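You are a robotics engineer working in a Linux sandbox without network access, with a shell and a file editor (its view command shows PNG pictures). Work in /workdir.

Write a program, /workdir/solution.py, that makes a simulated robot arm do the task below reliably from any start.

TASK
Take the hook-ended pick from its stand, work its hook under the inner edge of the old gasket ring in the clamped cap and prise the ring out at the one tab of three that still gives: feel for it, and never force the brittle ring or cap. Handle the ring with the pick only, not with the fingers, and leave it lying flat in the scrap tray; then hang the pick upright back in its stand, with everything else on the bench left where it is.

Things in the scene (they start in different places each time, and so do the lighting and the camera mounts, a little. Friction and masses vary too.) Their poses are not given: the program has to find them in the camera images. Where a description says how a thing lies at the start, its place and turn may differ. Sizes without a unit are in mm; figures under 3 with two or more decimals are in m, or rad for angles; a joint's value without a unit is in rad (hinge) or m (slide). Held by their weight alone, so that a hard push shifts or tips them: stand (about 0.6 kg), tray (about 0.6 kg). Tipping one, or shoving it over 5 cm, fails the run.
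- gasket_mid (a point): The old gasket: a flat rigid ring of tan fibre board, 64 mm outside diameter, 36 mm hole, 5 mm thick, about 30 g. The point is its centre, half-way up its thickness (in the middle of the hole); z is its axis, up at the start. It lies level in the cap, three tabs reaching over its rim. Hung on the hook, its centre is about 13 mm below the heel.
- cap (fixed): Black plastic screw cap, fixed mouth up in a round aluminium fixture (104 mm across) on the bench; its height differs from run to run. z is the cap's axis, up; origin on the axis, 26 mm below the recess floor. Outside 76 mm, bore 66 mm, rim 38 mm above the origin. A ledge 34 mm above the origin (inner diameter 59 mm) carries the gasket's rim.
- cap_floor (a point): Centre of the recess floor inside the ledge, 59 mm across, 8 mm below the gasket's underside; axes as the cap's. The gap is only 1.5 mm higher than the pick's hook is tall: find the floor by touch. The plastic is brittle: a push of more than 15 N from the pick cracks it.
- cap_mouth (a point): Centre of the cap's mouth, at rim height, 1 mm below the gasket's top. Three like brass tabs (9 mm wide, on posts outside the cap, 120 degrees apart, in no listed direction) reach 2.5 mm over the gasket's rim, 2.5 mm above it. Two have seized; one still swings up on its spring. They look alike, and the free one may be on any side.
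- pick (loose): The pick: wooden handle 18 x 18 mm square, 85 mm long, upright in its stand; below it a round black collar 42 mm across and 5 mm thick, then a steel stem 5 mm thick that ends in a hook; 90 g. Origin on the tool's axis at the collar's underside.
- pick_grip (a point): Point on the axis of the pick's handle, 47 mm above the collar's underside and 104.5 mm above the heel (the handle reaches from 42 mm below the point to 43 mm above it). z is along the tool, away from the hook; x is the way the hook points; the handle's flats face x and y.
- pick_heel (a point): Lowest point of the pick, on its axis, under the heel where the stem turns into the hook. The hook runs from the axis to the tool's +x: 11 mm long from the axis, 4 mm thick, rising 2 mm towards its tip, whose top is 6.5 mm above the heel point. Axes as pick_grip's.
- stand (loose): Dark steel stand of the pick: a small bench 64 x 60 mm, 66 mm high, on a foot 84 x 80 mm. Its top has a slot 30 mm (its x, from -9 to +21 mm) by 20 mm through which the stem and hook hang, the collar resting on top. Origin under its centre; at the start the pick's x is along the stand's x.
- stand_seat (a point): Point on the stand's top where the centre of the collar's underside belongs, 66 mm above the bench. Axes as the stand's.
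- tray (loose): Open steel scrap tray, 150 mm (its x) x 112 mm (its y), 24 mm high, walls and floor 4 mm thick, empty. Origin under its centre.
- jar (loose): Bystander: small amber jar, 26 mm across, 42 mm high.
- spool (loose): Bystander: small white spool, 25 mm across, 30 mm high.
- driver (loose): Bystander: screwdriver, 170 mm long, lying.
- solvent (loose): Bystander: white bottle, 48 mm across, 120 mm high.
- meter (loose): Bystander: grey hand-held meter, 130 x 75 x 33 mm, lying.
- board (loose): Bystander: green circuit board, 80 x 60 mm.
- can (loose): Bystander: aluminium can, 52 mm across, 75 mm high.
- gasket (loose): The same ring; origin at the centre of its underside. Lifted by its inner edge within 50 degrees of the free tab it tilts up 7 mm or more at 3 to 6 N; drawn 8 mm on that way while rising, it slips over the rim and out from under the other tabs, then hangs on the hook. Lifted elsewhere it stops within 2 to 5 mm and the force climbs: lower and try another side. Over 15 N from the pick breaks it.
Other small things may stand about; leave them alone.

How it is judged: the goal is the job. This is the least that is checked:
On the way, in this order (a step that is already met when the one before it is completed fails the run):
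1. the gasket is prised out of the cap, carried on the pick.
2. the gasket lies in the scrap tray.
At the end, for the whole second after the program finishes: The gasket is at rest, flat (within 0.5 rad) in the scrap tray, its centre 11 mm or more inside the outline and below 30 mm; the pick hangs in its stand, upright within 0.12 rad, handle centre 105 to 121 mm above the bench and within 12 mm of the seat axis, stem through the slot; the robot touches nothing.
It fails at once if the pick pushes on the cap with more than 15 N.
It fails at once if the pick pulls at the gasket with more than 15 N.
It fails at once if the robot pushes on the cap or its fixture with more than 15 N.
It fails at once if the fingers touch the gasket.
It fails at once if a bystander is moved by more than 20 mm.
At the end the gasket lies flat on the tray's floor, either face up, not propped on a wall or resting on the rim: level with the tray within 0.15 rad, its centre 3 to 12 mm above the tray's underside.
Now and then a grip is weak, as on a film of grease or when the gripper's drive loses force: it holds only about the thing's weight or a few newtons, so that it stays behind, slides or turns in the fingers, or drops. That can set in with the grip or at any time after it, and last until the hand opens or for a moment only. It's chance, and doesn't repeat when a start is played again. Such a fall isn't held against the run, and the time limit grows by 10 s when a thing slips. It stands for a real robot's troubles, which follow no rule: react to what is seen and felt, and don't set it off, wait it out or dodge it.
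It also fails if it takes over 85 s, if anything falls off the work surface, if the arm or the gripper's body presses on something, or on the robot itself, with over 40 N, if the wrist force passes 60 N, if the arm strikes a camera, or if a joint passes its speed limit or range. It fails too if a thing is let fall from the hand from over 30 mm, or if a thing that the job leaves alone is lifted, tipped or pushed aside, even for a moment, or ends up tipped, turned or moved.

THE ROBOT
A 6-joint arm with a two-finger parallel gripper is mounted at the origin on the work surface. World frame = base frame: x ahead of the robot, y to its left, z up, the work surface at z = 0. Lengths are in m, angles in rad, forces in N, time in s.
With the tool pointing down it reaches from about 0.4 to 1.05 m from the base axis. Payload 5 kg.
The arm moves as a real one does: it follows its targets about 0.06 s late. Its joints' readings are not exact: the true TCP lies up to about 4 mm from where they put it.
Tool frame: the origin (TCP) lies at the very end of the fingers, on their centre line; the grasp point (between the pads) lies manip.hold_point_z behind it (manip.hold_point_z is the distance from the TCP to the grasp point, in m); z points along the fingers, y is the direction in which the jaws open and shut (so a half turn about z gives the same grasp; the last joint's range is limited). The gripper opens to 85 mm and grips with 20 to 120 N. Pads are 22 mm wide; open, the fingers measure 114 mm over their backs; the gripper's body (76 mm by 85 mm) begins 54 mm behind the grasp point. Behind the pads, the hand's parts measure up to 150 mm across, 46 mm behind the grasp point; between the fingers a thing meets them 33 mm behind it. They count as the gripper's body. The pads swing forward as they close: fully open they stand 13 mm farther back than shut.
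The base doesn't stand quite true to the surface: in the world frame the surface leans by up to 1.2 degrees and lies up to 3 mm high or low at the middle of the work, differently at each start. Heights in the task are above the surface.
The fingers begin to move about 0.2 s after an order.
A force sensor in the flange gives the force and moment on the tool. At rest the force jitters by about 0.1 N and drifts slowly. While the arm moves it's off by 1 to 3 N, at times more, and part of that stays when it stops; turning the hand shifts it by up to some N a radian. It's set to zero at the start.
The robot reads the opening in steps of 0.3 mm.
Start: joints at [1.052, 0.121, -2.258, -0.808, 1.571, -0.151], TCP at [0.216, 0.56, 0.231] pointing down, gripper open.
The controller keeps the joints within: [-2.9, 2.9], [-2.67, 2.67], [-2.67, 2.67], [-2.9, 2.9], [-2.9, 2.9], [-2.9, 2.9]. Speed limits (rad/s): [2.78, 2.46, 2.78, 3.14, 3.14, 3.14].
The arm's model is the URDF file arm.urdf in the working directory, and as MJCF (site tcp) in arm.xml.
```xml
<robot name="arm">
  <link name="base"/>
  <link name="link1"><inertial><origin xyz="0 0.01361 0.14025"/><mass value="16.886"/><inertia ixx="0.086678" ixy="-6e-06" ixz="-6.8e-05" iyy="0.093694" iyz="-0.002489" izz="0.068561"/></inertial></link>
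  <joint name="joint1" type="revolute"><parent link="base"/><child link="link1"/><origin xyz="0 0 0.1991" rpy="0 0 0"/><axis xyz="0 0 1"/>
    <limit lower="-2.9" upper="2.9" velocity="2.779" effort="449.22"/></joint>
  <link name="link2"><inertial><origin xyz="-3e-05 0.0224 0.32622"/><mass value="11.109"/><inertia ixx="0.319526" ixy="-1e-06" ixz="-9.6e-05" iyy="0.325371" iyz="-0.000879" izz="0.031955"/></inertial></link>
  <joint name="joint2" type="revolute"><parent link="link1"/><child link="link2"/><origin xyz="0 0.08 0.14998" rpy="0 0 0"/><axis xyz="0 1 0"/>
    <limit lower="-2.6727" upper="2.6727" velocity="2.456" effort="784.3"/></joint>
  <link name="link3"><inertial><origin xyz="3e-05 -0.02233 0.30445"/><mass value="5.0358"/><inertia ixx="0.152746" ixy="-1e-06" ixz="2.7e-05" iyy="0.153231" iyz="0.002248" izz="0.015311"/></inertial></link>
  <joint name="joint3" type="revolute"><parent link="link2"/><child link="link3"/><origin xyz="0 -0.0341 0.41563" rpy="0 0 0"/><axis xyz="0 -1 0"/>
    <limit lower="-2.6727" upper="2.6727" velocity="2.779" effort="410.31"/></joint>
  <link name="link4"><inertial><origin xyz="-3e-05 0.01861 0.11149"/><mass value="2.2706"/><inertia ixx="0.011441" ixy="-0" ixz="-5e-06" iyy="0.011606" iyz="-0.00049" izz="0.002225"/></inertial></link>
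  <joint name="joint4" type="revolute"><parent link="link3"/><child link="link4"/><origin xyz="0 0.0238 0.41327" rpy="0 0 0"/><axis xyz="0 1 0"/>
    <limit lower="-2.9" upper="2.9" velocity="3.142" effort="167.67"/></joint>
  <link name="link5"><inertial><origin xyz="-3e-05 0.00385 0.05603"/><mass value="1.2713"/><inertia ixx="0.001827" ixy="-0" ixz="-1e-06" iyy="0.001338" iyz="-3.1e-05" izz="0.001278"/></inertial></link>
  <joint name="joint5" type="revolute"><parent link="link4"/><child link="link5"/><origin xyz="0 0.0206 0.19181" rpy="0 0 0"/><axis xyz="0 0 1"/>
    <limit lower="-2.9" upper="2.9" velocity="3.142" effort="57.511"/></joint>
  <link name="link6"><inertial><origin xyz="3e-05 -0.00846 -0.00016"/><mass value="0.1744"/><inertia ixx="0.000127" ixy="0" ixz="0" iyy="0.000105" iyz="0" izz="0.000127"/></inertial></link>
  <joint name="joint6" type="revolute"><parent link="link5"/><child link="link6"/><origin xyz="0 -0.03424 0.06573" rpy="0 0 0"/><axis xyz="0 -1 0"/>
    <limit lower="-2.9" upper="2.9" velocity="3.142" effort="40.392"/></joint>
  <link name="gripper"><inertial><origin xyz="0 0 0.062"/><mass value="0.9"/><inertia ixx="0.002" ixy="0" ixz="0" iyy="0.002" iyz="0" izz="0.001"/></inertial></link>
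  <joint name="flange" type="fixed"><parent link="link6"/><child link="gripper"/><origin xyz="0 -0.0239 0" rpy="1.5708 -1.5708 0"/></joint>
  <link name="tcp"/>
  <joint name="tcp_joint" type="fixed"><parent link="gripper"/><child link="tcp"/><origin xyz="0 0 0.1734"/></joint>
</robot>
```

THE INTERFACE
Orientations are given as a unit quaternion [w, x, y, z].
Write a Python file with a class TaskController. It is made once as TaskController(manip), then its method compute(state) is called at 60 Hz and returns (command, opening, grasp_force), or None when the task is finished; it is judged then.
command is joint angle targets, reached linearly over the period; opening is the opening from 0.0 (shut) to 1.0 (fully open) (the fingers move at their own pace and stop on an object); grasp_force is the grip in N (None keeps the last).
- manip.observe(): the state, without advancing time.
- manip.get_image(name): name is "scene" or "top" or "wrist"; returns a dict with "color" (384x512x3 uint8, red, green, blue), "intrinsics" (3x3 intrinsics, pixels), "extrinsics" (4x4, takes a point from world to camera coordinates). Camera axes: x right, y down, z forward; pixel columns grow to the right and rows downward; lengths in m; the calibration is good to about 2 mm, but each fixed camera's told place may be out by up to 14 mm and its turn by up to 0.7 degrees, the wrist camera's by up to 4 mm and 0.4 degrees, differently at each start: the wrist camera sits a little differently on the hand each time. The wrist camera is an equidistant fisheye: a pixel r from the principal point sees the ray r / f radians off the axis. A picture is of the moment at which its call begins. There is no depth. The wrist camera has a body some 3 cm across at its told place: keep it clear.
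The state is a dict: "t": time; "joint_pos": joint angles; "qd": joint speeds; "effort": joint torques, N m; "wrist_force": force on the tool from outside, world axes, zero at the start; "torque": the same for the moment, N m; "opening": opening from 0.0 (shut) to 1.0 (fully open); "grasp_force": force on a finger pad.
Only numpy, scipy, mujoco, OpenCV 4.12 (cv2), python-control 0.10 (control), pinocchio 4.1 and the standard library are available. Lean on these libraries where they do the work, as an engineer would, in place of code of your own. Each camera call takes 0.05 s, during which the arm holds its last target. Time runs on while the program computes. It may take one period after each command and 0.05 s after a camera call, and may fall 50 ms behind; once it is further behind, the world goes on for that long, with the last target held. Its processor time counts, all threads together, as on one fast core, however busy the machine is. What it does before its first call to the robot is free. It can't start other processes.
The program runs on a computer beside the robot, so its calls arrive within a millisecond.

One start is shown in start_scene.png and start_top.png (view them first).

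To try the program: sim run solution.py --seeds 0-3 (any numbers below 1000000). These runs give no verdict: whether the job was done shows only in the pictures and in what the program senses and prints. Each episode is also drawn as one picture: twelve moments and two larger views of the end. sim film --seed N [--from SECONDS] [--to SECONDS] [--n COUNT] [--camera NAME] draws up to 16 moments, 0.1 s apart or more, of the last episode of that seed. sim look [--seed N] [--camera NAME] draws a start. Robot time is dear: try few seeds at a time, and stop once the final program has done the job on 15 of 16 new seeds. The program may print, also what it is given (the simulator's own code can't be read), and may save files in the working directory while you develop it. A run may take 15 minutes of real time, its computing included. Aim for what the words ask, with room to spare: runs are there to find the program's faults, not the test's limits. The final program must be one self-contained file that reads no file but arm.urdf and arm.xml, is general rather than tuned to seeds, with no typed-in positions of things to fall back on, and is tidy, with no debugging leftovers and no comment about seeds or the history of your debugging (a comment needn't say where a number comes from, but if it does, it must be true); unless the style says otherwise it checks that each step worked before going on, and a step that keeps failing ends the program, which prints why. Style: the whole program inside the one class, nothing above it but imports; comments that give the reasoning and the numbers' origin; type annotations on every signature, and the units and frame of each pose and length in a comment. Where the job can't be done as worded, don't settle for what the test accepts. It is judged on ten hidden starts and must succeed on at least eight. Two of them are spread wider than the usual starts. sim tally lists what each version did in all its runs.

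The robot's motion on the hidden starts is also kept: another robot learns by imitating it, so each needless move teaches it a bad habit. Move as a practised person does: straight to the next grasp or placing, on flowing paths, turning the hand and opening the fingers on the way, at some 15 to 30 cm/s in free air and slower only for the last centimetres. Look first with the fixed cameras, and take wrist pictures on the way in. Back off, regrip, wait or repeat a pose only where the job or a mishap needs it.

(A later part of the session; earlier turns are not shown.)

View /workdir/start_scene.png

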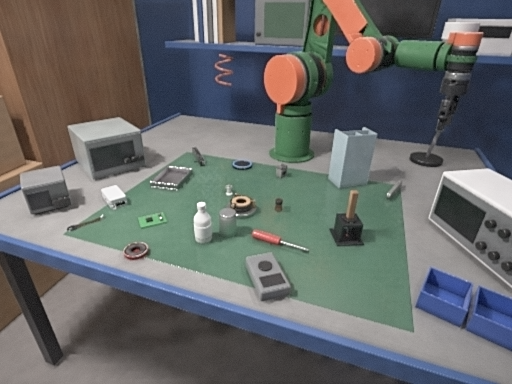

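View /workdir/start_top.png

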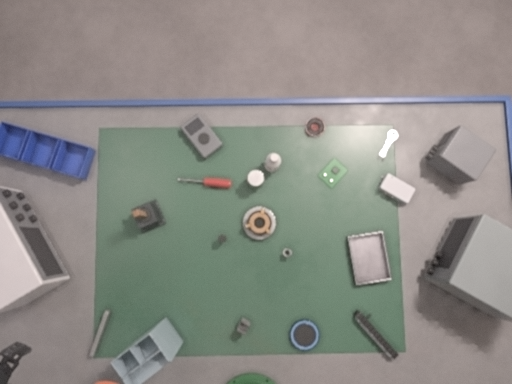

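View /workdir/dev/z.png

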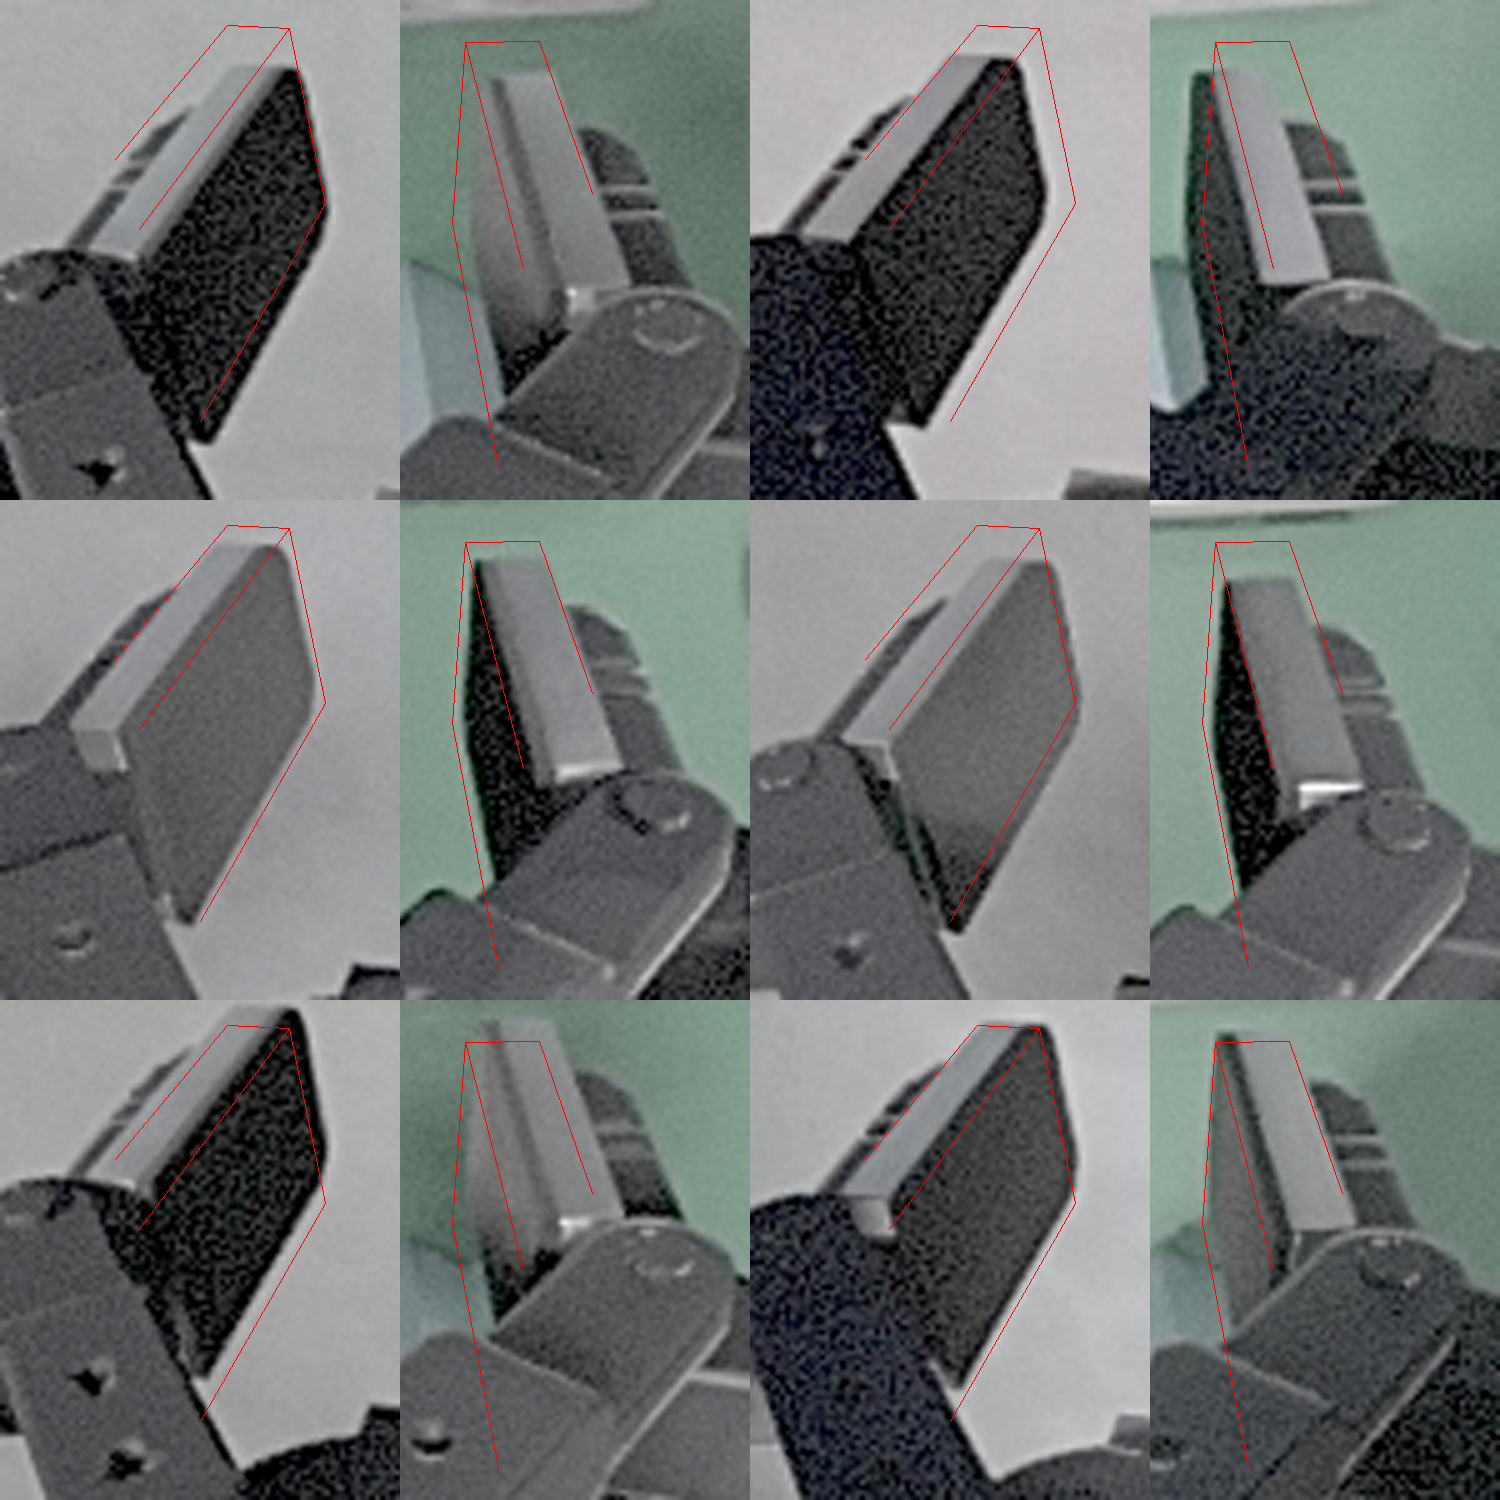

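```bash
cd /workdir; cat > dev/vis.py <<'E'
import pickle,cv2,numpy as np,time
from scipy.ndimage import map_coordinates
def project(im,P,fish=True):
    E,K=im['extrinsics'],im['intrinsics'];c=P@E[:3,:3].T+E[:3,3]
    r=np.hypot(c[...,0],c[...,1])+1e-12
    s=np.arctan2(r,c[...,2])/r if fish else 1/c[...,2]
    return c[...,:2]*(K[0,0]*s)[...,None]+K[:2,2]
def eye(im): return np.linalg.inv(im['extrinsics'])[:3,3]
def sample(f,uv):
    return cv2.remap(f,uv.reshape(len(uv),-1,2).astype(np.float32),None,cv2.INTER_LINEAR,borderMode=cv2.BORDER_REPLICATE).reshape(uv.shape[:-1]+f.shape[2:])
def chan(im,w): return cv2.GaussianBlur(im['color'].astype(np.float32)@np.float32(w),(0,0),0.7)
TAN=(1,0,-1);GREY=(1,-2,1)
def line(a,b,out,n=8):
    u=((np.arange(n)+.5)/n*.8+.1)[:,None];P=np.array(a)*(1-u)+np.array(b)*u
    return np.stack([P,np.tile(np.array(b)-a,(n,1)),np.tile(out,(n,1))],1)
def rz(a): c,s=np.cos(a),np.sin(a);return np.array([[c,-s,0],[s,c,0],[0,0,1]])
def box(hx,hy,z0,z1,cam,n=8,posts=True):
    C=np.array([[hx,-hy],[hx,hy],[-hx,hy],[-hx,-hy]]);N=np.array([[1,0],[0,1],[-1,0],[0,-1.]])
    face=[(cam[:2]-C[i])@N[i]>0 for i in range(4)];E=[]
    for i in range(4):
        z=z0 if face[i] else z1
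        E.append(line([*C[i],z],[*C[(i+1)%4],z],[*N[i],0],n))
        if posts and face[i]!=face[i-1]:E.append(line([*C[i],z0],[*C[i],z1],[*(N[i]+N[i-1]),0],n))
    return np.concatenate(E)
def circle(r,z,sign,n=36):
    a=np.arange(n)*2*np.pi/n;u=np.c_[np.cos(a),np.sin(a),0*a]
    return np.stack([u*r+[0,0,z],np.c_[-u[:,1],u[:,0],0*a],u*sign],1)
def fit(im,parts,pose,sigma,reach,dbg=None):
    """parts: (feature,edges). pose x,y,z,yaw"""
    E=np.concatenate([e for _,e in parts]);x=np.array(pose,float);x0=x.copy()
    def px(x,k=0): return project(im,(E[:,0]+(1e-4*E[:,k]/np.linalg.norm(E[:,k],axis=1)[:,None] if k else 0))@rz(x[3]).T+x[:3])
    cuts=np.cumsum([len(e) for _,e in parts])[:-1]
    def read(uv): return np.concatenate([sample(f,u) for (f,_),u in zip(parts,np.split(uv,cuts))])
    for it,w in enumerate((4,3,2.5,2.5)):
        uv=px(x);t=px(x,1)-uv;n=t[:,::-1]*[1,-1]/np.linalg.norm(t,axis=1)[:,None]
        n*=np.sign(((px(x,2)-uv)*n).sum(1))[:,None]
        c=uv
        if it==0 and reach:
            g=np.arange(-reach,reach+1,2.);S=np.stack(np.meshgrid(g,g),-1).reshape(-1,2)
            d=read(uv[:,None]+S-2*n[:,None])-read(uv[:,None]+S+2*n[:,None])
            c=uv+S[np.tanh(d/30).sum(0).argmax()]
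        s=np.arange(-w-1,w+1.01,.25);pr=read(c[:,None]+s[:,None]*n[:,None]);d=pr[:,:-8]-pr[:,8:];k=d.argmax(1)
        st=d.max(1);ok=(st>4)&(k>0)&(k<d.shape[1]-1)
        r=s[4:-4][k]+((c-uv)*n).sum(1)
        J=np.stack([((px(x+h)-uv)*n).sum(1)/1e-4 for h in np.eye(4)*1e-4],1)
        W=ok*1.0;w0=W.copy()
        for _ in range(5):
            dx=np.linalg.solve(J.T@(W[:,None]*J)+np.diag(1/np.square(sigma)),J.T@(W*r)+(x0-x)/np.square(sigma))
            e=r-J@dx;W=w0/(1+(e/.7)**2)
        x+=dx
    good=ok&(abs(e)<1.2)
    if dbg is not None: dbg.append((im,px(x),good))
    return x,good.mean()
def show(dbg,name='dev/z.png',cols=4,size=380):
    out=[]
    for im,uv,good in dbg:
        c=(uv.max(0)+uv.min(0))/2;h=(uv.max(0)-uv.min(0)).max()/2+12;k=size/2/h
        A=np.array([[k,0,size/2-k*c[0]],[0,k,size/2-k*c[1]]])
        v=cv2.warpAffine((255*(im['color']/255)**.7).astype(np.uint8),A,(size,size),flags=cv2.INTER_CUBIC)
        for p,g in zip(uv@A[:,:2].T+A[:,2],good):cv2.circle(v,tuple(np.round(p).astype(int)),2,(0,0,255) if g else (255,0,0),-1)
        out.append(v)
    while len(out)%cols:out.append(out[0]*0)
    cv2.imwrite(name,np.vstack([np.hstack(out[i:i+cols]) for i in range(0,len(out),cols)])[...,::-1])
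M=np.array([[-0.0004,-0.9494,-0.3142,0.0815],[1,-0.0001,-0.0009,0.0222],[0.0008,-0.3142,0.9494,-0.1418],[0,0,0,1]])
def pads(im,dbg):
    im=dict(im,extrinsics=np.linalg.inv(M));E=[]
    for s in(-1,1):
        y=.0425*s
        E+=[line([.011,y,-.013],[-.011,y,-.013],[0,0,1]),line([-.011,y,-.013],[-.011,y,-.048],[-1,0,0]),line([.011,y,-.013],[.011,y+.0075*s,-.013],[0,0,1],6)]
    return fit(im,[(chan(im,(1,-3,1)),np.concatenate(E))],np.zeros(4),[.003,.003,.003,.005],12,dbg)
if __name__=='__main__':
    np.set_printoptions(precision=4,suppress=True)
    dbg=[];X=[]
    for i in range(12):
        t=time.process_time();x,q=pads(pickle.load(open(f'dev/s{i}.pkl','rb'))['wrist'],dbg);print(x*1000,q,time.process_time()-t);X.append(x)
    print(np.mean(X,0)*1000,np.std(X,0)*1000)
    off=X[0][:3]
    l,p=pickle.load(open('dev/ex1.pkl','rb'));dbg=dbg[:2]
    for i in range(1,10):
        print('pads',pads(p[i][1],None))
        im=p[i][1];T=np.linalg.inv(im['extrinsics'])@np.linalg.inv(M);im['extrinsics']=im['extrinsics'].copy();im['extrinsics'][:3,3]+=im['extrinsics'][:3,:3]@T[:3,:3]@off
    for i in range(1,7):
        im=p[i][1];x=np.array([.423,-.313,0,.1]);q=[]
        for reach in(24,0):
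            cam=(eye(im)-x[:3])@rz(x[3]);f=box(.042,.04,0,.004,cam,12,False)
            x,q=fit(im,[(chan(im,TAN),box(.009,.009,.071,.156,cam)),(chan(im,GREY),f)],x,[.02,.02,.006,.3],reach,None if reach else dbg)
        print(x,q)
    for i in (1,2,7,8,9):
        im=p[i][1];x=np.array([.548,-.02,.05,0])
        for reach in(24,0):
            x,q=fit(im,[(chan(im,TAN),np.concatenate([circle(.032,0,1),circle(.018,0,-1,24)]))],x,[.02,.02,.02,.001],reach,None if reach else dbg)
        print(x,q)
    for i in (7,8,9):
        im=p[i][1];x=np.array([.624,.212,0,.12])
        for reach in(24,0):
            cam=(eye(im)-x[:3])@rz(x[3])
            x,q=fit(im,[(chan(im,GREY),box(.075,.056,.024,.024,cam,12,False))],x,[.02,.02,.008,.2],reach,None if reach else dbg)
        print(x,q)
    show(dbg)
E
python dev/vis.py
```

View /workdir/dev/z.png

```text
[-2.7663  1.6719 -3.0643  1.2238] 0.6590909090909091 0.038665654999999965
[-1.9894 -2.255  -2.1719  0.0911] 0.7272727272727273 0.004356232999999987
[-0.3946  0.6968 -2.8342 -3.4722] 0.75 0.003445197000000011
[-3.8522  1.1443 -0.267   0.5102] 0.7727272727272727 0.003566832999999936
[ 2.2788  2.03   -0.3398  5.1273] 0.7272727272727273 0.003322467999999912
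[ 0.1537  0.3368  1.7135 -0.9854] 0.6818181818181818 0.0033087419999999756
[-0.308  -0.6173 -2.254  -0.6386] 0.6590909090909091 0.0032812279999999694
[-0.4084  1.4373 -4.0887 -0.1728] 0.6136363636363636 0.00332916399999994
[-0.8756  2.4853 -2.6518  4.3456] 0.6818181818181818 0.0032938180000000594
[ 0.5431 -0.9815 -1.5969  3.3404] 0.75 0.003527119000000023
[-1.3043 -2.0595  0.5369  2.2331] 0.7727272727272727 0.0033092200000000016
[-3.9227  1.6698  0.2054 -1.3964] 0.7727272727272727 0.00347452199999998
[-1.0705  0.4633 -1.4011  0.8505] [1.7436 1.5262 1.6688 2.4121]
pads (array([-0.0023,  0.0016, -0.0027, -0.0004]), np.float64(0.5454545454545454))
pads (array([-0.0024,  0.0015, -0.0027,  0.0002]), np.float64(0.5454545454545454))
pads (array([-0.0022,  0.0015, -0.0029, -0.    ]), np.float64(0.6818181818181818))
pads (array([-0.0022,  0.0016, -0.0028,  0.    ]), np.float64(0.6590909090909091))
pads (array([-0.0022,  0.0017, -0.0028,  0.0002]), np.float64(0.5227272727272727))
pads (array([-0.002 ,  0.0016, -0.0029, -0.    ]), np.float64(0.8409090909090909))
pads (array([-0.0024,  0.0015, -0.0029, -0.0005]), np.float64(0.5909090909090909))
pads (array([-0.0024,  0.0016, -0.0028, -0.0008]), np.float64(0.6590909090909091))
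pads (array([ 0.    ,  0.0016, -0.0019, -0.0074]), np.float64(0.75))
[ 0.4142 -0.3193 -0.0077  0.0879] 0.65625
[ 0.4126 -0.3188 -0.0133  0.0897] 0.75
[ 0.412  -0.3191 -0.0122  0.1042] 0.6041666666666666
[ 0.411  -0.3191 -0.0109  0.0812] 0.6458333333333334
[ 0.4148 -0.3182 -0.015   0.0713] 0.8020833333333334
[ 0.414  -0.3212 -0.0096  0.0679] 0.8541666666666666
[ 0.5407 -0.0174  0.0351  0.    ] 0.9166666666666666
[ 0.5408 -0.0175  0.0365  0.    ] 0.9166666666666666
[ 0.5399 -0.0194  0.0328  0.    ] 0.9333333333333333
[ 0.5396 -0.0198  0.0331  0.    ] 0.9333333333333333
[ 0.5391 -0.0218  0.0303  0.    ] 0.8666666666666667
[0.6151 0.209  0.0023 0.1087] 1.0
[0.6149 0.2087 0.0013 0.1092] 0.875
[0.6161 0.2097 0.0011 0.1105] 1.0
```

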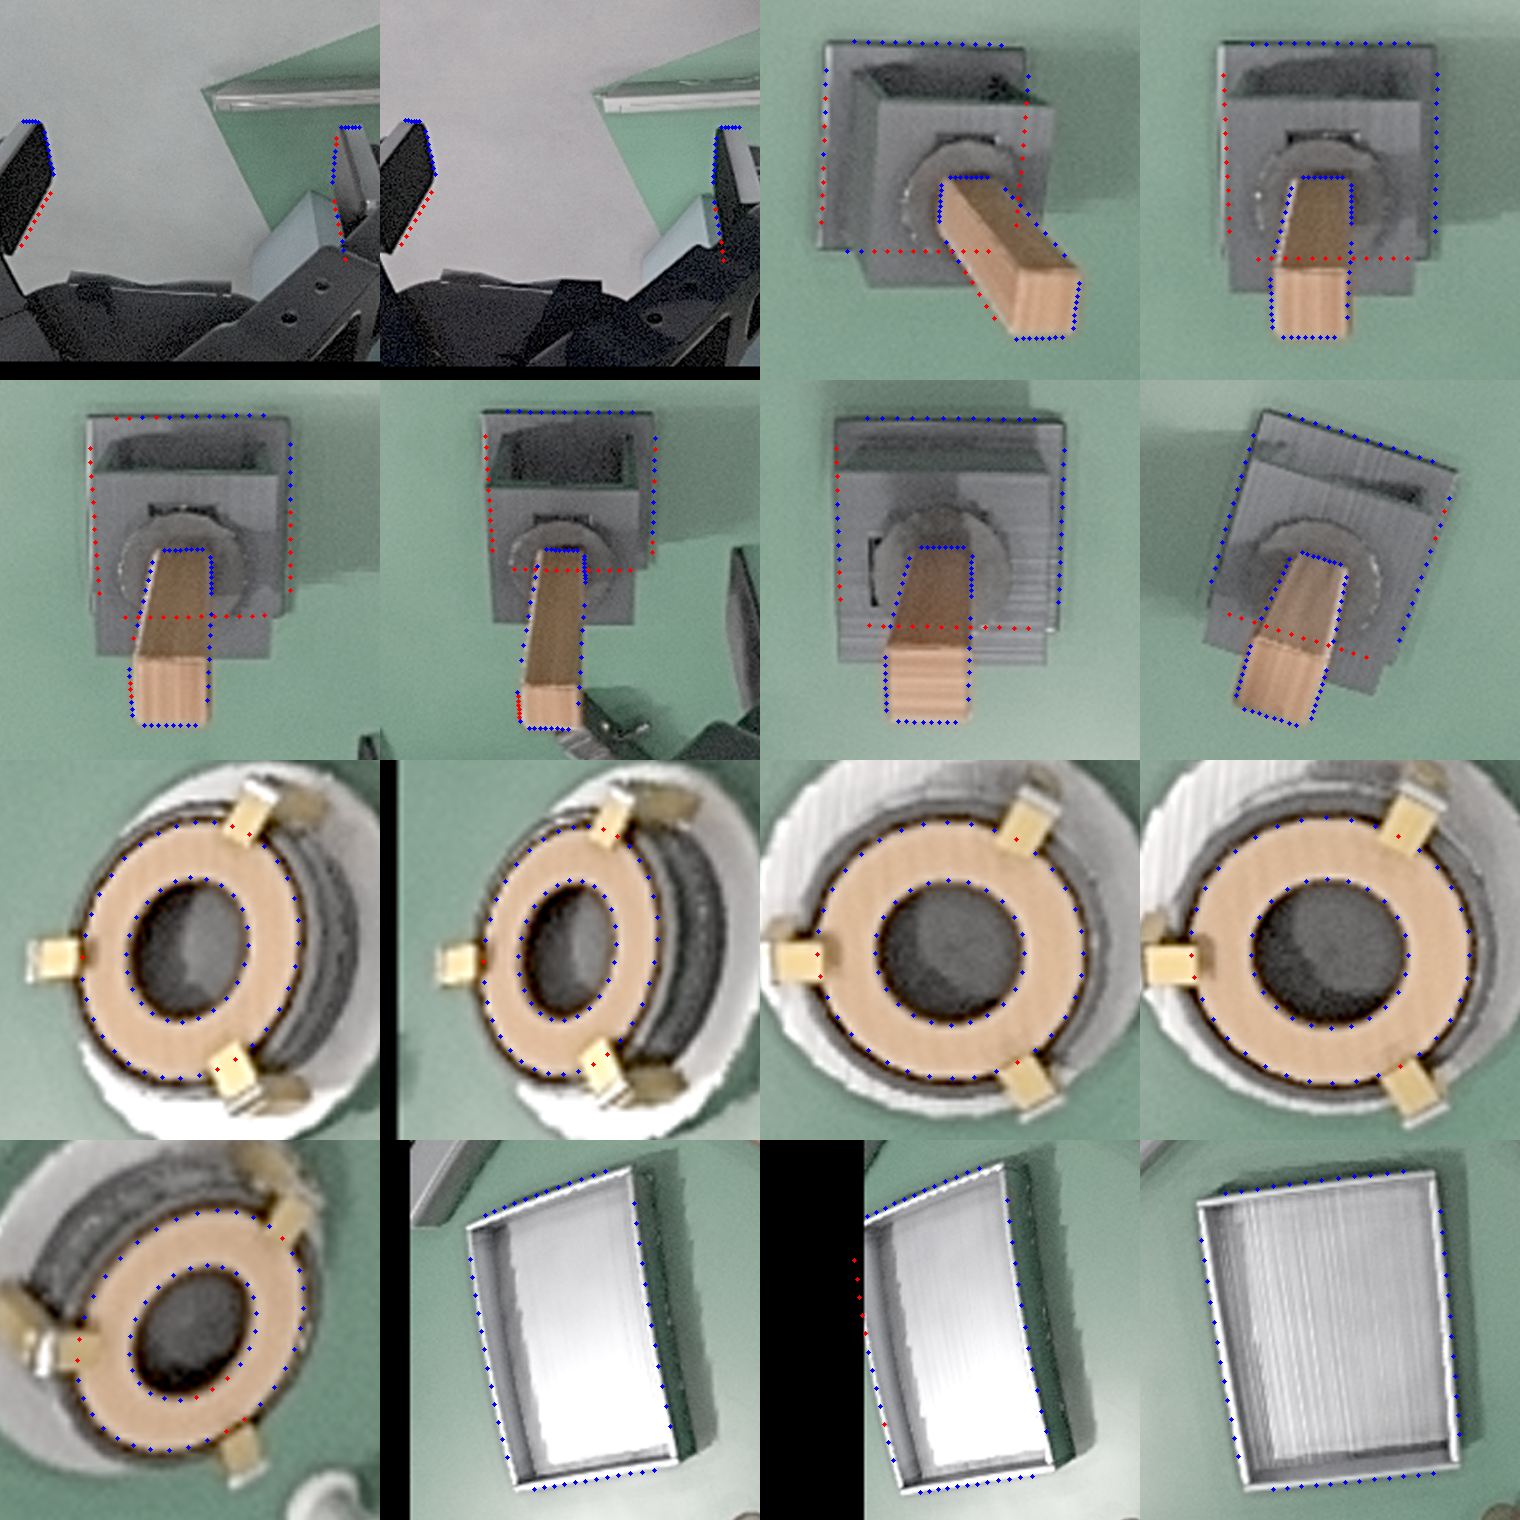

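```bash
cd /workdir; cat > dev/v2.py <<'E'
import sys;sys.path.insert(0,'dev')
from vis import *
np.set_printoptions(precision=2,suppress=True)
ims=[dict(pickle.load(open(f'dev/s{i}.pkl','rb'))['wrist'],extrinsics=np.linalg.inv(M)) for i in range(12)]
for hw in(.011,.0105,.01,.0095,.009):
  X=[];Q=[]
  for im in ims:
    E=[]
    for s in(-1,1):
        y=.0425*s
        E+=[line([hw,y,-.013],[-hw,y,-.013],[0,0,1]),line([-hw,y,-.013],[-hw,y,-.048],[-1,0,0]),line([hw,y,-.013],[hw,y+.0075*s,-.013],[0,0,1],6)]
    x,q=fit(im,[(chan(im,(1,-3,1)),np.concatenate(E))],np.zeros(4),[.003,.003,.003,.005],12);X.append(x);Q.append(q)
  print(hw,np.mean(X,0)*1000,np.std(X,0)*1000,np.mean(Q),min(Q))
E
python dev/v2.py
cat > solution.py <<'E'
import collections
from typing import Any, Callable, Generator

import cv2
import mujoco
import numpy as np
from scipy.spatial.transform import Rotation


class TaskController:
    Steps = Generator[None, None, Any]

    class Abort(Exception):
        """A step has failed for good."""

    class Slip(Exception):
        """The pick has moved in the fingers."""

    DT = 1 / 60
    SEAT, HANDLE_FOOT, HANDLE_TOP, STEM = 0.066, 0.005, 0.090, 0.0575
    GRIP_DEPTH = 0.022
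    TAN, NOT_GREEN, DARK_NOT_GREEN = (1, 0, -1), (1, -2, 1), (1, -3, 1)
    DOWN = np.array([0.0, 0.0, -1.0, 0.0])

    def __init__(self, manip: Any) -> None:
        self.model = mujoco.MjModel.from_xml_path("arm.xml")
        self.data = mujoco.MjData(self.model)
        self.manip = manip
        self.state = manip.observe()
        self.q = np.array(self.state["joint_pos"], float)
        self.pose = self._measured()
        self.moves = []
        self.opening, self.grip = 1.0, 110.0
        self.forces = collections.deque(maxlen=12)
        self.mount_error = np.zeros(3)
        self.steps = self._job()

    def compute(self, state: dict) -> tuple[np.ndarray, float, float] | None:
        self.state = state
        self.forces.append(np.array(state["wrist_force"]))
        try:
            next(self.steps)
        except StopIteration:
            return None
        except self.Abort as reason:
            print(f"Stopped: {reason}")
            return None
        self._advance()
        return self._solve(self.pose), self.opening, self.grip

    # ------------------------------------------------------------------ the job
    def _job(self) -> Steps:
        self._survey()
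        yield from self._take_pick()
        yield from self._prise()
        yield from self._scrap()
        yield from self._hang_pick()

    def _take_pick(self) -> Steps:
        def grasp() -> np.ndarray:
            z = self.stand[2] + self.SEAT + self.HANDLE_TOP - self.GRIP_DEPTH - self.manip.hold_point_z
            return np.array([*self.stand[:2], z, self._reachable(self.stand[3], self.stand)])
        up = -self.DOWN
        self.opening = 0.6
        self._travel(grasp() + 0.11 * up, 0.28)
        yield from self._until(lambda: self._left() < 0.02)
        self._see_stand(self._picture())
        self._go(grasp() + 0.06 * up, 0.15)
        yield from self._until(lambda: self._left() < 0.012)
        self._see_stand(self._picture())
        self._go(grasp(), 0.12)
        yield from self._until(lambda: self._left() < 0.01)
        self.opening = 0.0
        yield from self._until(lambda: self.state["grasp_force"] > 40, 2.0)
        yield from self._wait(0.15)
        self.seat_pose = self.pose.copy()
        self.reach = self.GRIP_DEPTH * -1 - self.manip.hold_point_z + self.HANDLE_TOP + self.STEM
        self._picture()
        self._go(self.pose + 0.09 * up, 0.15)
        yield from self._until(lambda: self._left() < 0.02)
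        self._picture()

    def _over(self, place: np.ndarray, height: float, yaw: float, ahead: float = 0.0) -> np.ndarray:
        return np.array([place[0] + ahead * np.cos(yaw), place[1] + ahead * np.sin(yaw),
                         place[2] + height + self.reach, yaw])

    def _prise(self) -> Steps:
        yaws = sorted(self._reachable(self.tab + k * 2 * np.pi / 3, self.ring) for k in range(3))
        if abs(yaws[2] - self.pose[3]) < abs(yaws[0] - self.pose[3]):
            yaws.reverse()
        self._travel(self._over(self.ring, 0.085, yaws[0]), 0.25)
        yield from self._until(lambda: self._left() < 0.012)
        self._see_ring(self._picture())
        self._go(self._over(self.ring, 0.025, yaws[0], -0.002), 0.12)
        yield from self._until(lambda: self._left() < 0.008)
        self._see_ring(self._picture())
        self._go(self._over(self.ring, -0.006, yaws[0], -0.002), 0.05)
        yield from self._until(lambda: not self.moves)
        yield from self._wait(0.3)
        hit = yield from self._feel(self.DOWN, 0.004, 0.015, 2.0)
        floor = self._measured()[2]
        print("floor", hit, floor - self.reach - self.ring[2], self.pose[2] - floor)
        for yaw in yaws:
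            start = self._over(self.ring, 0, yaw, 0.0)
            start[2] = floor + 0.0008
            self._go(start, 0.03)
            yield from self._until(lambda: not self.moves)
            yield from self._wait(0.2)
            self._picture()
            out = np.array([np.cos(yaw), np.sin(yaw), 0, 0])
            hit = yield from self._feel(out, 0.008, 0.021, 2.0)
            print("edge", hit, (self._measured() - start) @ out)
            self._go(self._measured() - 0.0007 * out, 0.02)
            yield from self._wait(0.4)
            self._picture()
            hit = yield from self._feel(-self.DOWN, 0.005, 0.010, 7.5)
            print("lift", hit, self._measured()[2] - floor)
            if not hit:
                break
            self._go(np.array([*self.pose[:2], floor + 0.0008, yaw]), 0.02)
            yield from self._until(lambda: not self.moves)
            self._go(start, 0.04)
            yield from self._until(lambda: not self.moves)
        else:
            raise self.Abort("no tab gave")
        self._picture()
        hit = yield from self._feel(out - 0.6 * self.DOWN, 0.008, 0.012, 7.5)
        print("draw", hit)
        self._picture()
        if hit:
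            raise self.Abort("stuck")
        hit = yield from self._feel(-self.DOWN, 0.02, 0.02, 7.5)
        self._go(self.pose - 0.1 * self.DOWN - 0.01 * out, 0.06)
        yield from self._until(lambda: not self.moves)
        self._picture()

    def _scrap(self) -> Steps:
        sides = [(self._reachable(self.tray[3] + k * np.pi / 2, self.tray, 9), k) for k in range(4)]
        sides = [s for s in sides if abs(s[0] - np.arctan2(self.tray[1], self.tray[0])) < 2.6]
        yaw, k = min(sides, key=lambda s: abs(s[0] - self.pose[3]))
        wall = -(0.071, 0.052)[k % 2]
        self._travel(self._over(self.tray, 0.16, yaw, wall + 0.018), 0.18)
        yield from self._until(lambda: self._left() < 0.012)
        self._see_tray(self._picture())
        self._go(self._over(self.tray, 0.052, yaw, wall + 0.018), 0.10)
        yield from self._until(lambda: not self.moves)
        self._picture()
        self._go(self._over(self.tray, 0.012, yaw, wall + 0.062), 0.05)
        yield from self._until(lambda: not self.moves)
        self._picture()
        yield from self._wait(0.2)
        hit = yield from self._feel(self.DOWN, 0.006, 0.015, 2.0)
        floor = self._measured()[2]
        print("tray", hit, floor - self.reach - self.tray[2])
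        self._picture()
        self._go(self._measured() - 0.001 * self.DOWN, 0.02)
        yield from self._wait(0.1)
        end = self._over(self.tray, 0, yaw, wall + 0.028)
        end[2] = floor + 0.001
        self._go(end, 0.04)
        yield from self._until(lambda: not self.moves)
        self._picture()
        self._go(self.pose - 0.13 * self.DOWN, 0.15)
        yield from self._until(lambda: self._left() < 0.05)
        self._picture()

    def _hang_pick(self) -> Steps:
        self._travel(self.seat_pose - 0.085 * self.DOWN, 0.28)
        yield from self._until(lambda: self._left() < 0.005)
        self._picture()
        self._go(self.seat_pose - 0.003 * self.DOWN, 0.10)
        yield from self._until(lambda: not self.moves)
        yield from self._wait(0.2)
        hit = yield from self._feel(self.DOWN, 0.008, 0.008, 2.0)
        print("seat", hit, self._measured() - self.seat_pose)
        self.opening = 0.6
        yield from self._until(lambda: self.state["opening"] > 0.45, 2.0)
        self._go(self.pose - 0.07 * self.DOWN, 0.15)
        yield from self._until(lambda: not self.moves)
        self._picture()

    # ------------------------------------------------------------------ motion
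    def _frame(self, q: np.ndarray) -> tuple[np.ndarray, np.ndarray]:
        self.data.qpos[:] = q
        mujoco.mj_kinematics(self.model, self.data)
        return self.data.site_xpos[0].copy(), self.data.site_xmat[0].reshape(3, 3).copy()

    def _measured(self) -> np.ndarray:
        q = self.state["joint_pos"]
        return np.array([*self._frame(q)[0], q[0] - q[5]])

    def _solve(self, pose: np.ndarray) -> np.ndarray:
        wanted = Rotation.from_euler("xz", [np.pi, pose[3]]).as_matrix()
        jacobian = np.zeros((6, 6))
        for _ in range(2):
            place, axes = self._frame(self.q)
            mujoco.mj_comPos(self.model, self.data)
            mujoco.mj_jacSite(self.model, self.data, jacobian[:3], jacobian[3:], 0)
            error = np.r_[pose[:3] - place, Rotation.from_matrix(wanted @ axes.T).as_rotvec()]
            self.q = self.q + np.linalg.solve(jacobian, error)
        return self.q

    @staticmethod
    def _reachable(yaw: float, place: np.ndarray, limit: float = 2.78) -> float:
        base = np.arctan2(place[1], place[0]) - np.arcsin(0.0903 / np.hypot(*place[:2]))
        return base + np.clip((yaw - base + np.pi) % (2 * np.pi) - np.pi, -limit, limit)

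    def _goal(self) -> np.ndarray:
        return self.pose + sum(m["step"] * (1 - m["done"]) for m in self.moves)

    def _left(self) -> float:
        return float(np.linalg.norm((self._goal() - self.pose) * [1, 1, 1, 0.08]))

    def _go(self, goal: np.ndarray, speed: float, bow: np.ndarray | float = 0.0) -> None:
        step = goal - self._goal()
        cruise = max(np.linalg.norm(step[:3]) / speed, abs(step[3]) / 1.8, 0.08)
        ramp = min(cruise, 0.15 + 1.3 * speed)
        self.moves.append({"step": step, "bow": bow, "cruise": cruise, "ramp": ramp, "t": 0.0, "done": 0.0})

    def _travel(self, goal: np.ndarray, speed: float) -> None:
        start = self._goal()
        u = np.linspace(0.15, 0.85, 15)
        line = start[:2] + u[:, None] * (goal - start)[:2]
        radius = np.linalg.norm(line, axis=1)
        least = min(0.46, np.hypot(*start[:2]), np.hypot(*goal[:2]))
        need = (least - radius) / (4 * u * (1 - u))
        k = need.argmax()
        self._go(goal, speed, np.r_[line[k] / radius[k] * max(need[k], 0), 0, 0])

    def _advance(self) -> None:
        for m in self.moves:
            def run(t: float) -> float:
                u = np.clip(t / m["ramp"], 0, 1)
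                return m["ramp"] * (u - np.sin(np.pi * u) / np.pi) / 2 + max(t - m["ramp"], 0)
            m["t"] += self.DT
            old, new = m["done"], (run(m["t"]) - run(m["t"] - m["cruise"])) / m["cruise"]
            self.pose = self.pose + m["step"] * (new - old) + m["bow"] * 4 * (new * (1 - new) - old * (1 - old))
            m["done"] = new
        self.moves = [m for m in self.moves if m["t"] < m["cruise"] + m["ramp"]]

    def _until(self, condition: Callable[[], bool], timeout: float = 15.0) -> Steps:
        end = self.state["t"] + timeout
        while not condition():
            if self.state["t"] > end:
                return False
            yield
        return True

    def _wait(self, seconds: float) -> Steps:
        yield from self._until(lambda: False, seconds)

    def _feel(self, way: np.ndarray, speed: float, distance: float, limit: float) -> Steps:
        way = way / np.linalg.norm(way)
        zero = np.mean(self.forces, axis=0)
        for _ in range(round(distance / speed / self.DT)):
            if (zero - np.mean(list(self.forces)[-2:], axis=0)) @ way[:3] > limit:
                self.pose = self.pose + way * ((self._measured() - self.pose) @ way)
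                return True
            self.pose = self.pose + way * speed * self.DT
            yield
        return False

    # ------------------------------------------------------------------ vision
    def _picture(self) -> dict:
        image = dict(self.manip.get_image("wrist"), fisheye=True)
        image["extrinsics"] = np.array(image["extrinsics"])
        image["extrinsics"][:3, 3] += self.mount_error
        return image

    @staticmethod
    def _project(image: dict, points: np.ndarray) -> np.ndarray:
        seen = points @ image["extrinsics"][:3, :3].T + image["extrinsics"][:3, 3]
        off_axis = np.hypot(seen[..., 0], seen[..., 1]) + 1e-12
        scale = np.arctan2(off_axis, seen[..., 2]) / off_axis if image["fisheye"] else 1 / seen[..., 2]
        return seen[..., :2] * (image["intrinsics"][0, 0] * scale)[..., None] + image["intrinsics"][:2, 2]

    @staticmethod
    def _eye(image: dict) -> np.ndarray:
        return -image["extrinsics"][:3, :3].T @ image["extrinsics"][:3, 3]

    @staticmethod
    def _sample(picture: np.ndarray, pixels: np.ndarray) -> np.ndarray:
        return cv2.remap(picture, pixels.astype(np.float32), None, cv2.INTER_LINEAR, borderMode=cv2.BORDER_REPLICATE)

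    @staticmethod
    def _channel(image: dict, weights: tuple) -> np.ndarray:
        if weights not in image:
            mixed = cv2.transform(image["color"].astype(np.float32), np.float32([weights]))
            image[weights] = cv2.GaussianBlur(mixed, (0, 0), 0.7)
        return image[weights]

    @staticmethod
    def _axes(pose: np.ndarray) -> np.ndarray:
        return Rotation.from_euler("xyz", pose[[4, 5, 3]]).as_matrix()

    @staticmethod
    def _line(a: list, b: list, outward: list, count: int = 8) -> np.ndarray:
        points = np.linspace(a, b, count + 2)[1:-1]
        return np.stack(np.broadcast_arrays(points, np.subtract(b, a), np.array(outward, float)), axis=1)

    @staticmethod
    def _circle(radius: float, sign: int, count: int) -> np.ndarray:
        a = np.arange(count) * 2 * np.pi / count
        out = np.c_[np.cos(a), np.sin(a), 0 * a]
        return np.stack([out * radius, np.cross([0, 0, 1], out), out * sign], axis=1)

    def _box(self, half: tuple, low: float, high: float, eye: np.ndarray, count: int) -> np.ndarray:
        corners = np.array([[1, -1], [1, 1], [-1, 1], [-1, -1]]) * half
        normals = np.array([[1, 0], [0, 1], [-1, 0], [0, -1]])
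        facing = ((eye[:2] - corners) * normals).sum(axis=1) > 0
        edges = []
        for i in range(4):
            z = low if facing[i] else high
            edges.append(self._line([*corners[i], z], [*corners[(i + 1) % 4], z], [*normals[i], 0], count))
            if high - low > 0.01 and facing[i] != facing[i - 1]:
                edges.append(self._line([*corners[i], low], [*corners[i], high],
                                        [*(normals[i] + normals[i - 1]), 0], count))
        return np.concatenate(edges)

    def _outside(self, image: dict, pose: np.ndarray, edges: np.ndarray, *others: np.ndarray) -> np.ndarray:
        def pixels(e: np.ndarray) -> np.ndarray:
            return self._project(image, e[:, 0] @ self._axes(pose).T + pose[:3]).astype(np.float32)
        hulls = [cv2.convexHull(pixels(other)) for other in others]
        return edges[[all(cv2.pointPolygonTest(h, p.tolist(), True) < -1 for h in hulls) for p in pixels(edges)]]

    def _fit(self, image: dict, parts: list, guess: np.ndarray, sigma: list, reach: int) -> tuple[np.ndarray, float]:
        edges = np.concatenate([e for _, e in parts])
        cuts = np.cumsum([len(e) for _, e in parts])[:-1]
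        prior = 1 / np.square(sigma)

        def pixels(at: np.ndarray, nudge: np.ndarray | float = 0.0) -> np.ndarray:
            return self._project(image, (edges[:, 0] + nudge) @ self._axes(at).T + at[:3])

        def read(where: np.ndarray) -> np.ndarray:
            return np.concatenate([self._sample(self._channel(image, c), w)
                                   for (c, _), w in zip(parts, np.split(where, cuts))])

        pose = np.array(guess, float)
        for turn, window in enumerate((4, 3, 2.5)):
            centre = drawn = pixels(pose)
            along = pixels(pose, 1e-3 * edges[:, 1]) - drawn
            normal = along[:, ::-1] * [1, -1] / np.linalg.norm(along, axis=1, keepdims=True)
            normal *= np.sign(((pixels(pose, 1e-4 * edges[:, 2]) - drawn) * normal).sum(axis=1, keepdims=True))
            if turn == 0 and reach:
                shifts = np.mgrid[-reach:reach + 1:2, -reach:reach + 1:2].reshape(2, -1).T
                contrast = read((drawn - 2 * normal)[:, None] + shifts) - read((drawn + 2 * normal)[:, None] + shifts)
                centre = drawn + shifts[np.tanh(contrast / 30).sum(axis=0).argmax()]
            offsets = np.arange(-window - 1, window + 1.01, 0.25)
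            profile = read(centre[:, None] + offsets[:, None] * normal[:, None])
            drop = profile[:, :-8] - profile[:, 8:]
            best = drop.argmax(axis=1)
            found = (drop.max(axis=1) > 4) & (best > 0) & (best < drop.shape[1] - 1)
            miss = offsets[4 + best] + ((centre - drawn) * normal).sum(axis=1)
            slope = np.stack([((pixels(pose + h) - drawn) * normal).sum(axis=1) / 1e-4 for h in 1e-4 * np.eye(6)], axis=1)
            weight = found * 1.0
            for _ in range(5):
                step = np.linalg.solve(slope.T @ (weight[:, None] * slope) + np.diag(prior),
                                       slope.T @ (weight * miss) + prior * (guess - pose))
                rest = miss - slope @ step
                weight = found / (1 + (rest / 0.7) ** 2)
            pose += step
        self.last_fit = (image, pixels(pose), found & (abs(rest) < 1.2))
        return pose, float(np.mean(found * np.exp(-rest ** 2 / 2)))

    def _survey(self) -> None:
        top = dict(self.manip.get_image("top"), fisheye=False)
        self._calibrate(self._picture())
        cell = 0.004
        x, y = np.meshgrid(np.arange(0.25, 1.0, cell), np.arange(-0.6, 0.6, cell), indexing="ij")
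        grid = np.dstack([x, y, np.full_like(x, 0.02)])
        r, g, b = cv2.split(self._sample(top["color"], self._project(top, grid)).astype(np.float32) + 4)
        total = r + g + b
        tan = np.clip((r - b - 2 * np.maximum(0, r - g - 1.5 * (g - b))) / total / 0.1, 0, 1)
        mat = np.clip((2 * g - r - b) / total / 0.08, 0, 1)
        u, v = np.mgrid[-26:27, -26:27] * cell
        radius = np.hypot(u, v)

        def mean(plane: np.ndarray, *masks: np.ndarray) -> np.ndarray:
            kernel = masks[0] / masks[0].sum() - sum(m / m.sum() for m in masks[1:])
            return cv2.filter2D(plane, -1, kernel.astype(np.float32), borderType=cv2.BORDER_REPLICATE)

        def peak(score: np.ndarray, height: float, name: str) -> np.ndarray:
            if score.max() < 0.35:
                raise self.Abort(f"the {name} is not to be seen")
            eye, spot = self._eye(top), grid.reshape(-1, 3)[score.argmax()]
            return np.r_[eye + (spot - eye) * (height - eye[2]) / (spot[2] - eye[2]), 0, 0, 0]

        band = (radius > 0.020) & (radius < 0.032)
        self.ring = peak(mean(tan, band) * np.clip(2 * mean(np.log(total), band, radius < 0.014), 0, 1), 0.045, "gasket")
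        self.ring = self._fit(top, self._ring_edges(), self.ring, [.01, .01, 1e-4, 1e-4, 1e-4, 1e-4], 0)[0]
        self._see_tabs(top)
        away = np.hypot(x - self.ring[0], y - self.ring[1]) > 0.07
        lone = mean(tan, radius < 0.011) - 2 * mean(tan, (radius > 0.028) & (radius < 0.040))
        self.stand = peak(lone * mean(1 - mat, radius < 0.035) * away, 0.13, "pick") * [1, 1, 0, 0, 0, 0]
        fits = [self._fit_stand(top, self.stand + [0, 0, 0, a, 0, 0], [.01, .01, .001, .3, .001, .001], 2)
                for a in np.radians(np.arange(-90, 90, 15))]
        self.stand = max(fits, key=lambda f: f[1])[0]
        self.stand[3] = (self.stand[3] + np.pi / 4) % (np.pi / 2) - np.pi / 4
        scores = {}
        for a in np.radians(np.arange(-90, 90, 15)):
            out = np.maximum(abs(u * np.cos(a) + v * np.sin(a)) - 0.075, abs(v * np.cos(a) - u * np.sin(a)) - 0.056)
            scores[a] = mean(mat, abs(out - 0.008) < 0.006, abs(out + 0.008) < 0.006, out < 0)
        turn = max(scores, key=lambda a: scores[a].max())
        self.tray = peak(scores[turn], 0.02, "tray") * [1, 1, 0, 0, 0, 0] + [0, 0, 0, turn, 0, 0]
        self.tray = self._fit(top, self._tray_edges(), self.tray, [.01, .01, .001, .2, .001, .001], 0)[0]

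    def _calibrate(self, image: dict) -> None:
        edges = []
        for y in (-0.0425, 0.0425):
            front, back = [0.01, y, -0.013], [-0.01, y, -0.013]
            edges += [self._line(front, back, [0, 0, 1]), self._line(back, [-0.01, y, -0.048], [-1, 0, 0]),
                      self._line(front, [0.01, np.sign(y) * 0.05, -0.013], [0, 0, 1], 6)]
        place, axes = self._frame(self.state["joint_pos"])
        self.hand_to_camera = image["extrinsics"] @ np.block([[axes, place[:, None]], [0, 0, 0, 1]])
        shift, quality = self._fit(dict(image, extrinsics=self.hand_to_camera), [(self.DARK_NOT_GREEN, np.concatenate(edges))],
                                   np.zeros(6), [.003, .003, .003, .004, 1e-4, 1e-4], 12)
        print("pads", shift[:3], quality)
        if quality > 0.4:
            self.mount_error = self.hand_to_camera[:3, :3] @ shift[:3]
            self.hand_to_camera[:3, 3] += self.mount_error

    def _ring_edges(self) -> list:
        return [(self.TAN, np.concatenate([self._circle(0.032, 1, 36), self._circle(0.018, -1, 24)]))]

    def _tray_edges(self) -> list:
        return [(self.NOT_GREEN, self._box((0.075, 0.056), 0.024, 0.024, np.zeros(3), 12))]

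    def _fit_stand(self, image: dict, guess: np.ndarray, sigma: list, reach: int) -> tuple[np.ndarray, float]:
        eye = (self._eye(image) - guess[:3]) @ self._axes(guess)
        handle = self._box((0.009, 0.009), self.SEAT + self.HANDLE_FOOT, self.SEAT + self.HANDLE_TOP, eye, 7)
        foot = self._box((0.042, 0.040), 0.0, 0.004, eye, 12)
        bench = self._box((0.032, 0.030), self.SEAT, self.SEAT, eye, 12)
        body = np.concatenate([bench, bench - [[0, 0, self.SEAT], [0, 0, 0], [0, 0, 0]]])
        steel = np.concatenate([self._outside(image, guess, foot, body, handle),
                                self._outside(image, guess, bench, foot, handle)])
        return self._fit(image, [(self.TAN, handle), (self.NOT_GREEN, steel)], guess, sigma, reach)

    def _see_stand(self, image: dict) -> None:
        pose = self.stand
        for reach in (28, 0):
            pose, quality = self._fit_stand(image, pose, [.02, .02, .006, .3, .005, .005], reach)
        print("stand", self.stand[:4], pose, quality)
        self.stand = pose

    def _see_ring(self, image: dict) -> None:
        pose = self.ring
        for reach in (28, 0):
            pose, quality = self._fit(image, self._ring_edges(), pose, [.02, .02, .02, 1e-4, 1e-3, 1e-3], reach)
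        print("ring", self.ring[:3], pose[:3], quality)
        self.ring = pose

    def _see_tabs(self, image: dict) -> None:
        a = np.linspace(0, 2 * np.pi, 72, endpoint=False)
        points = self.ring[:3] + np.linspace(0.036, 0.043, 4)[:, None, None] * np.c_[np.cos(a), np.sin(a), 0 * a]
        brass = self._sample(self._channel(image, self.TAN), self._project(image, points)).mean(axis=0)
        self.tab = np.angle(brass @ np.exp(3j * a)) / 3

    def _see_tray(self, image: dict) -> None:
        pose = self.tray
        for reach in (28, 0):
            pose, quality = self._fit(image, self._tray_edges(), pose, [.02, .02, .008, .1, .003, .003], reach)
        print("tray", self.tray[:4], pose, quality)
        self.tray = pose
E
cat > dev/mk.sh <<'E'
#!/bin/bash
# build the logging variant and run it:  mk.sh seeds
cd /workdir
cat solution.py dev/wrap.py > dev/logged.py
for s in "$@"; do sim run dev/logged.py --seeds $s; mv dev/last.pkl dev/r$s.pkl; done
E
chmod +x dev/mk.sh
cat > dev/wrap.py <<'E'

import pickle
np.set_printoptions(precision=4,suppress=True,linewidth=160)
_Base=TaskController
class _M:
    def __init__(s,m,o): s.m=m;s.o=o;s.hold_point_z=m.hold_point_z
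    def observe(s): return s.m.observe()
    def get_image(s,n):
        im=s.m.get_image(n);s.o.pics.append((n,s.o.state,dict(im)));return im
class TaskController(_Base):
    def __init__(s,m):
        s.pics=[];s.log=[];s.fits=[];super().__init__(_M(m,s))
    def _fit(s,*a):
        r=super()._fit(*a);im,uv,g=s.last_fit
        if a[0]['fisheye']: s.fits.append(({'color':im['color']},uv,g))
        return r
    def compute(s,st):
        r=None
        try:
            r=super().compute(st);s.log.append((st,s.pose.copy(),s._measured()))
        finally:
            if r is None or st['t']>84 and len(s.log)%120==0: pickle.dump(dict(log=s.log,pics=s.pics,fits=s.fits,mount=s.mount_error),open('/workdir/dev/last.pkl','wb'))
        return r
E
cat > dev/show.py <<'E'
import pickle,cv2,numpy as np,sys
import matplotlib;matplotlib.use('Agg');import matplotlib.pyplot as plt
D=pickle.load(open(f'/workdir/dev/r{sys.argv[1]}.pkl','rb'));l=D['log']
t0,t1=(float(sys.argv[2]),float(sys.argv[3])) if len(sys.argv)>2 else (0,999)
l=[x for x in l if t0<x[0]['t']<t1]
t=[x[0]['t'] for x in l];f,a=plt.subplots(5,figsize=(16,12),sharex=True)
a[0].plot(t,[x[0]['wrist_force'] for x in l]);a[1].plot(t,[x[2][2]*1000 for x in l]);a[1].plot(t,[x[1][2]*1000 for x in l])
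P=np.array([x[2] for x in l]);a[2].plot(t,(P[:,:2]-P[0,:2])*1000)
a[3].plot(t[1:],np.linalg.norm(np.diff(P[:,:3],axis=0),axis=1)/np.diff(t));a[3].twinx().plot(t,P[:,3],'r')
a[4].plot(t,[x[0]['grasp_force'] for x in l]);a[4].plot(t,[x[0]['opening']*85 for x in l])
[x.grid() for x in a];plt.tight_layout();plt.savefig('/workdir/dev/f.png')
ims=[]
for n,s,im in D['pics']:
    if n=='wrist' and t0<s['t']<t1:
        v=cv2.resize((255*(im['color'][100:330,110:340]/255)**.7).astype(np.uint8),(310,310),interpolation=cv2.INTER_CUBIC);cv2.putText(v,'%.1f'%s['t'],(3,18),0,.6,(255,255,0),2);ims.append(v)
while len(ims)%5 or not ims:ims.append(np.zeros((310,310,3),np.uint8))
cv2.imwrite('/workdir/dev/z.png',np.vstack([np.hstack(ims[i:i+5]) for i in range(0,len(ims),5)])[...,::-1])
E
cat > dev/off.py <<'E'
import sys,pickle,time,numpy as np;sys.path.insert(0,'.');sys.path.insert(0,'dev')
from solution import TaskController as T
np.set_printoptions(precision=3,suppress=True,linewidth=160)
class M:
    hold_point_z=.0187
    def __init__(s,d):s.d=d
    def observe(s):return s.d['state']
    def get_image(s,n):return s.d[n]
if __name__=='__main__':
  for i in range(12):
    c=T(M(pickle.load(open(f'dev/s{i}.pkl','rb'))));t=time.process_time();c._survey()
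    print(i,c.ring[:2],round(np.degrees(c.tab)),c.stand[:2],round(np.degrees(c.stand[3])),c.tray[:2],round(np.degrees(c.tray[3])),round(time.process_time()-t,2))
E
python dev/off.py
```

```text
0.011 [-1.07  0.46 -1.4   0.85] [1.74 1.53 1.67 2.41] 0.7140151515151515 0.6136363636363636
0.0105 [-0.69  0.4  -1.59  1.9 ] [1.68 1.47 1.61 2.64] 0.8428030303030303 0.6818181818181818
0.01 [-0.54  0.41 -1.25  0.78] [1.75 1.48 1.66 3.64] 0.9261363636363636 0.8409090909090909
0.0095 [-0.59  0.38 -0.66 -0.7 ] [1.69 1.44 1.7  3.65] 0.9280303030303029 0.7727272727272727
0.009 [-0.52  0.34 -0.2  -1.85] [1.69 1.43 1.61 2.66] 0.8806818181818182 0.7045454545454546
pads [-0.002  0.002 -0.003] 0.836744091357369
0 [ 0.549 -0.019] -30 [ 0.418 -0.317] 3 [0.626 0.211] 5 0.15
pads [-0.001 -0.002 -0.002] 0.9097057952736286
1 [0.517 0.058] -51 [0.446 0.347] -20 [ 0.596 -0.203] -6 0.14
pads [ 0.001  0.001 -0.003] 0.9062376902339171
2 [ 0.475 -0.119] -7 [ 0.523 -0.269] -1 [0.411 0.313] -3 0.14
pads [-0.003  0.001 -0.   ] 0.908636756627815
3 [ 0.516 -0.085] 24 [ 0.624 -0.177] 1 [0.416 0.303] 7 0.13
pads [ 0.003  0.002 -0.   ] 0.7620975537468297
4 [ 0.559 -0.035] -25 [0.611 0.299] 6 [ 0.647 -0.207] -2 0.12
pads [0.001 0.    0.002] 0.9116598797193661
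5 [0.678 0.095] 26 [0.557 0.175] 3 [ 0.529 -0.134] 7 0.11
pads [ 0.    -0.001 -0.002] 0.8988589975763692
6 [0.548 0.034] 52 [0.461 0.247] -27 [ 0.469 -0.296] 8 0.11
pads [ 0.     0.002 -0.004] 0.8058748009547194
7 [0.463 0.047] 31 [0.573 0.117] 45 [ 0.427 -0.189] -7 0.11
pads [ 0.     0.002 -0.003] 0.7365489713832883
8 [ 0.603 -0.068] -47 [ 0.48  -0.156] -40 [0.519 0.277] -4 0.11
pads [-0.001 -0.001 -0.002] 0.8584044532608164
9 [ 0.496 -0.017] 1 [0.503 0.232] -4 [ 0.408 -0.203] -4 0.11
pads [-0.002 -0.002  0.001] 0.8480846930958816
10 [ 0.555 -0.012] -20 [ 0.437 -0.177] 28 [0.399 0.271] 3 0.12
pads [-0.003  0.001  0.   ] 0.896481938623819
11 [0.459 0.045] 1 [ 0.418 -0.324] -17 [0.385 0.313] 4 0.13
```

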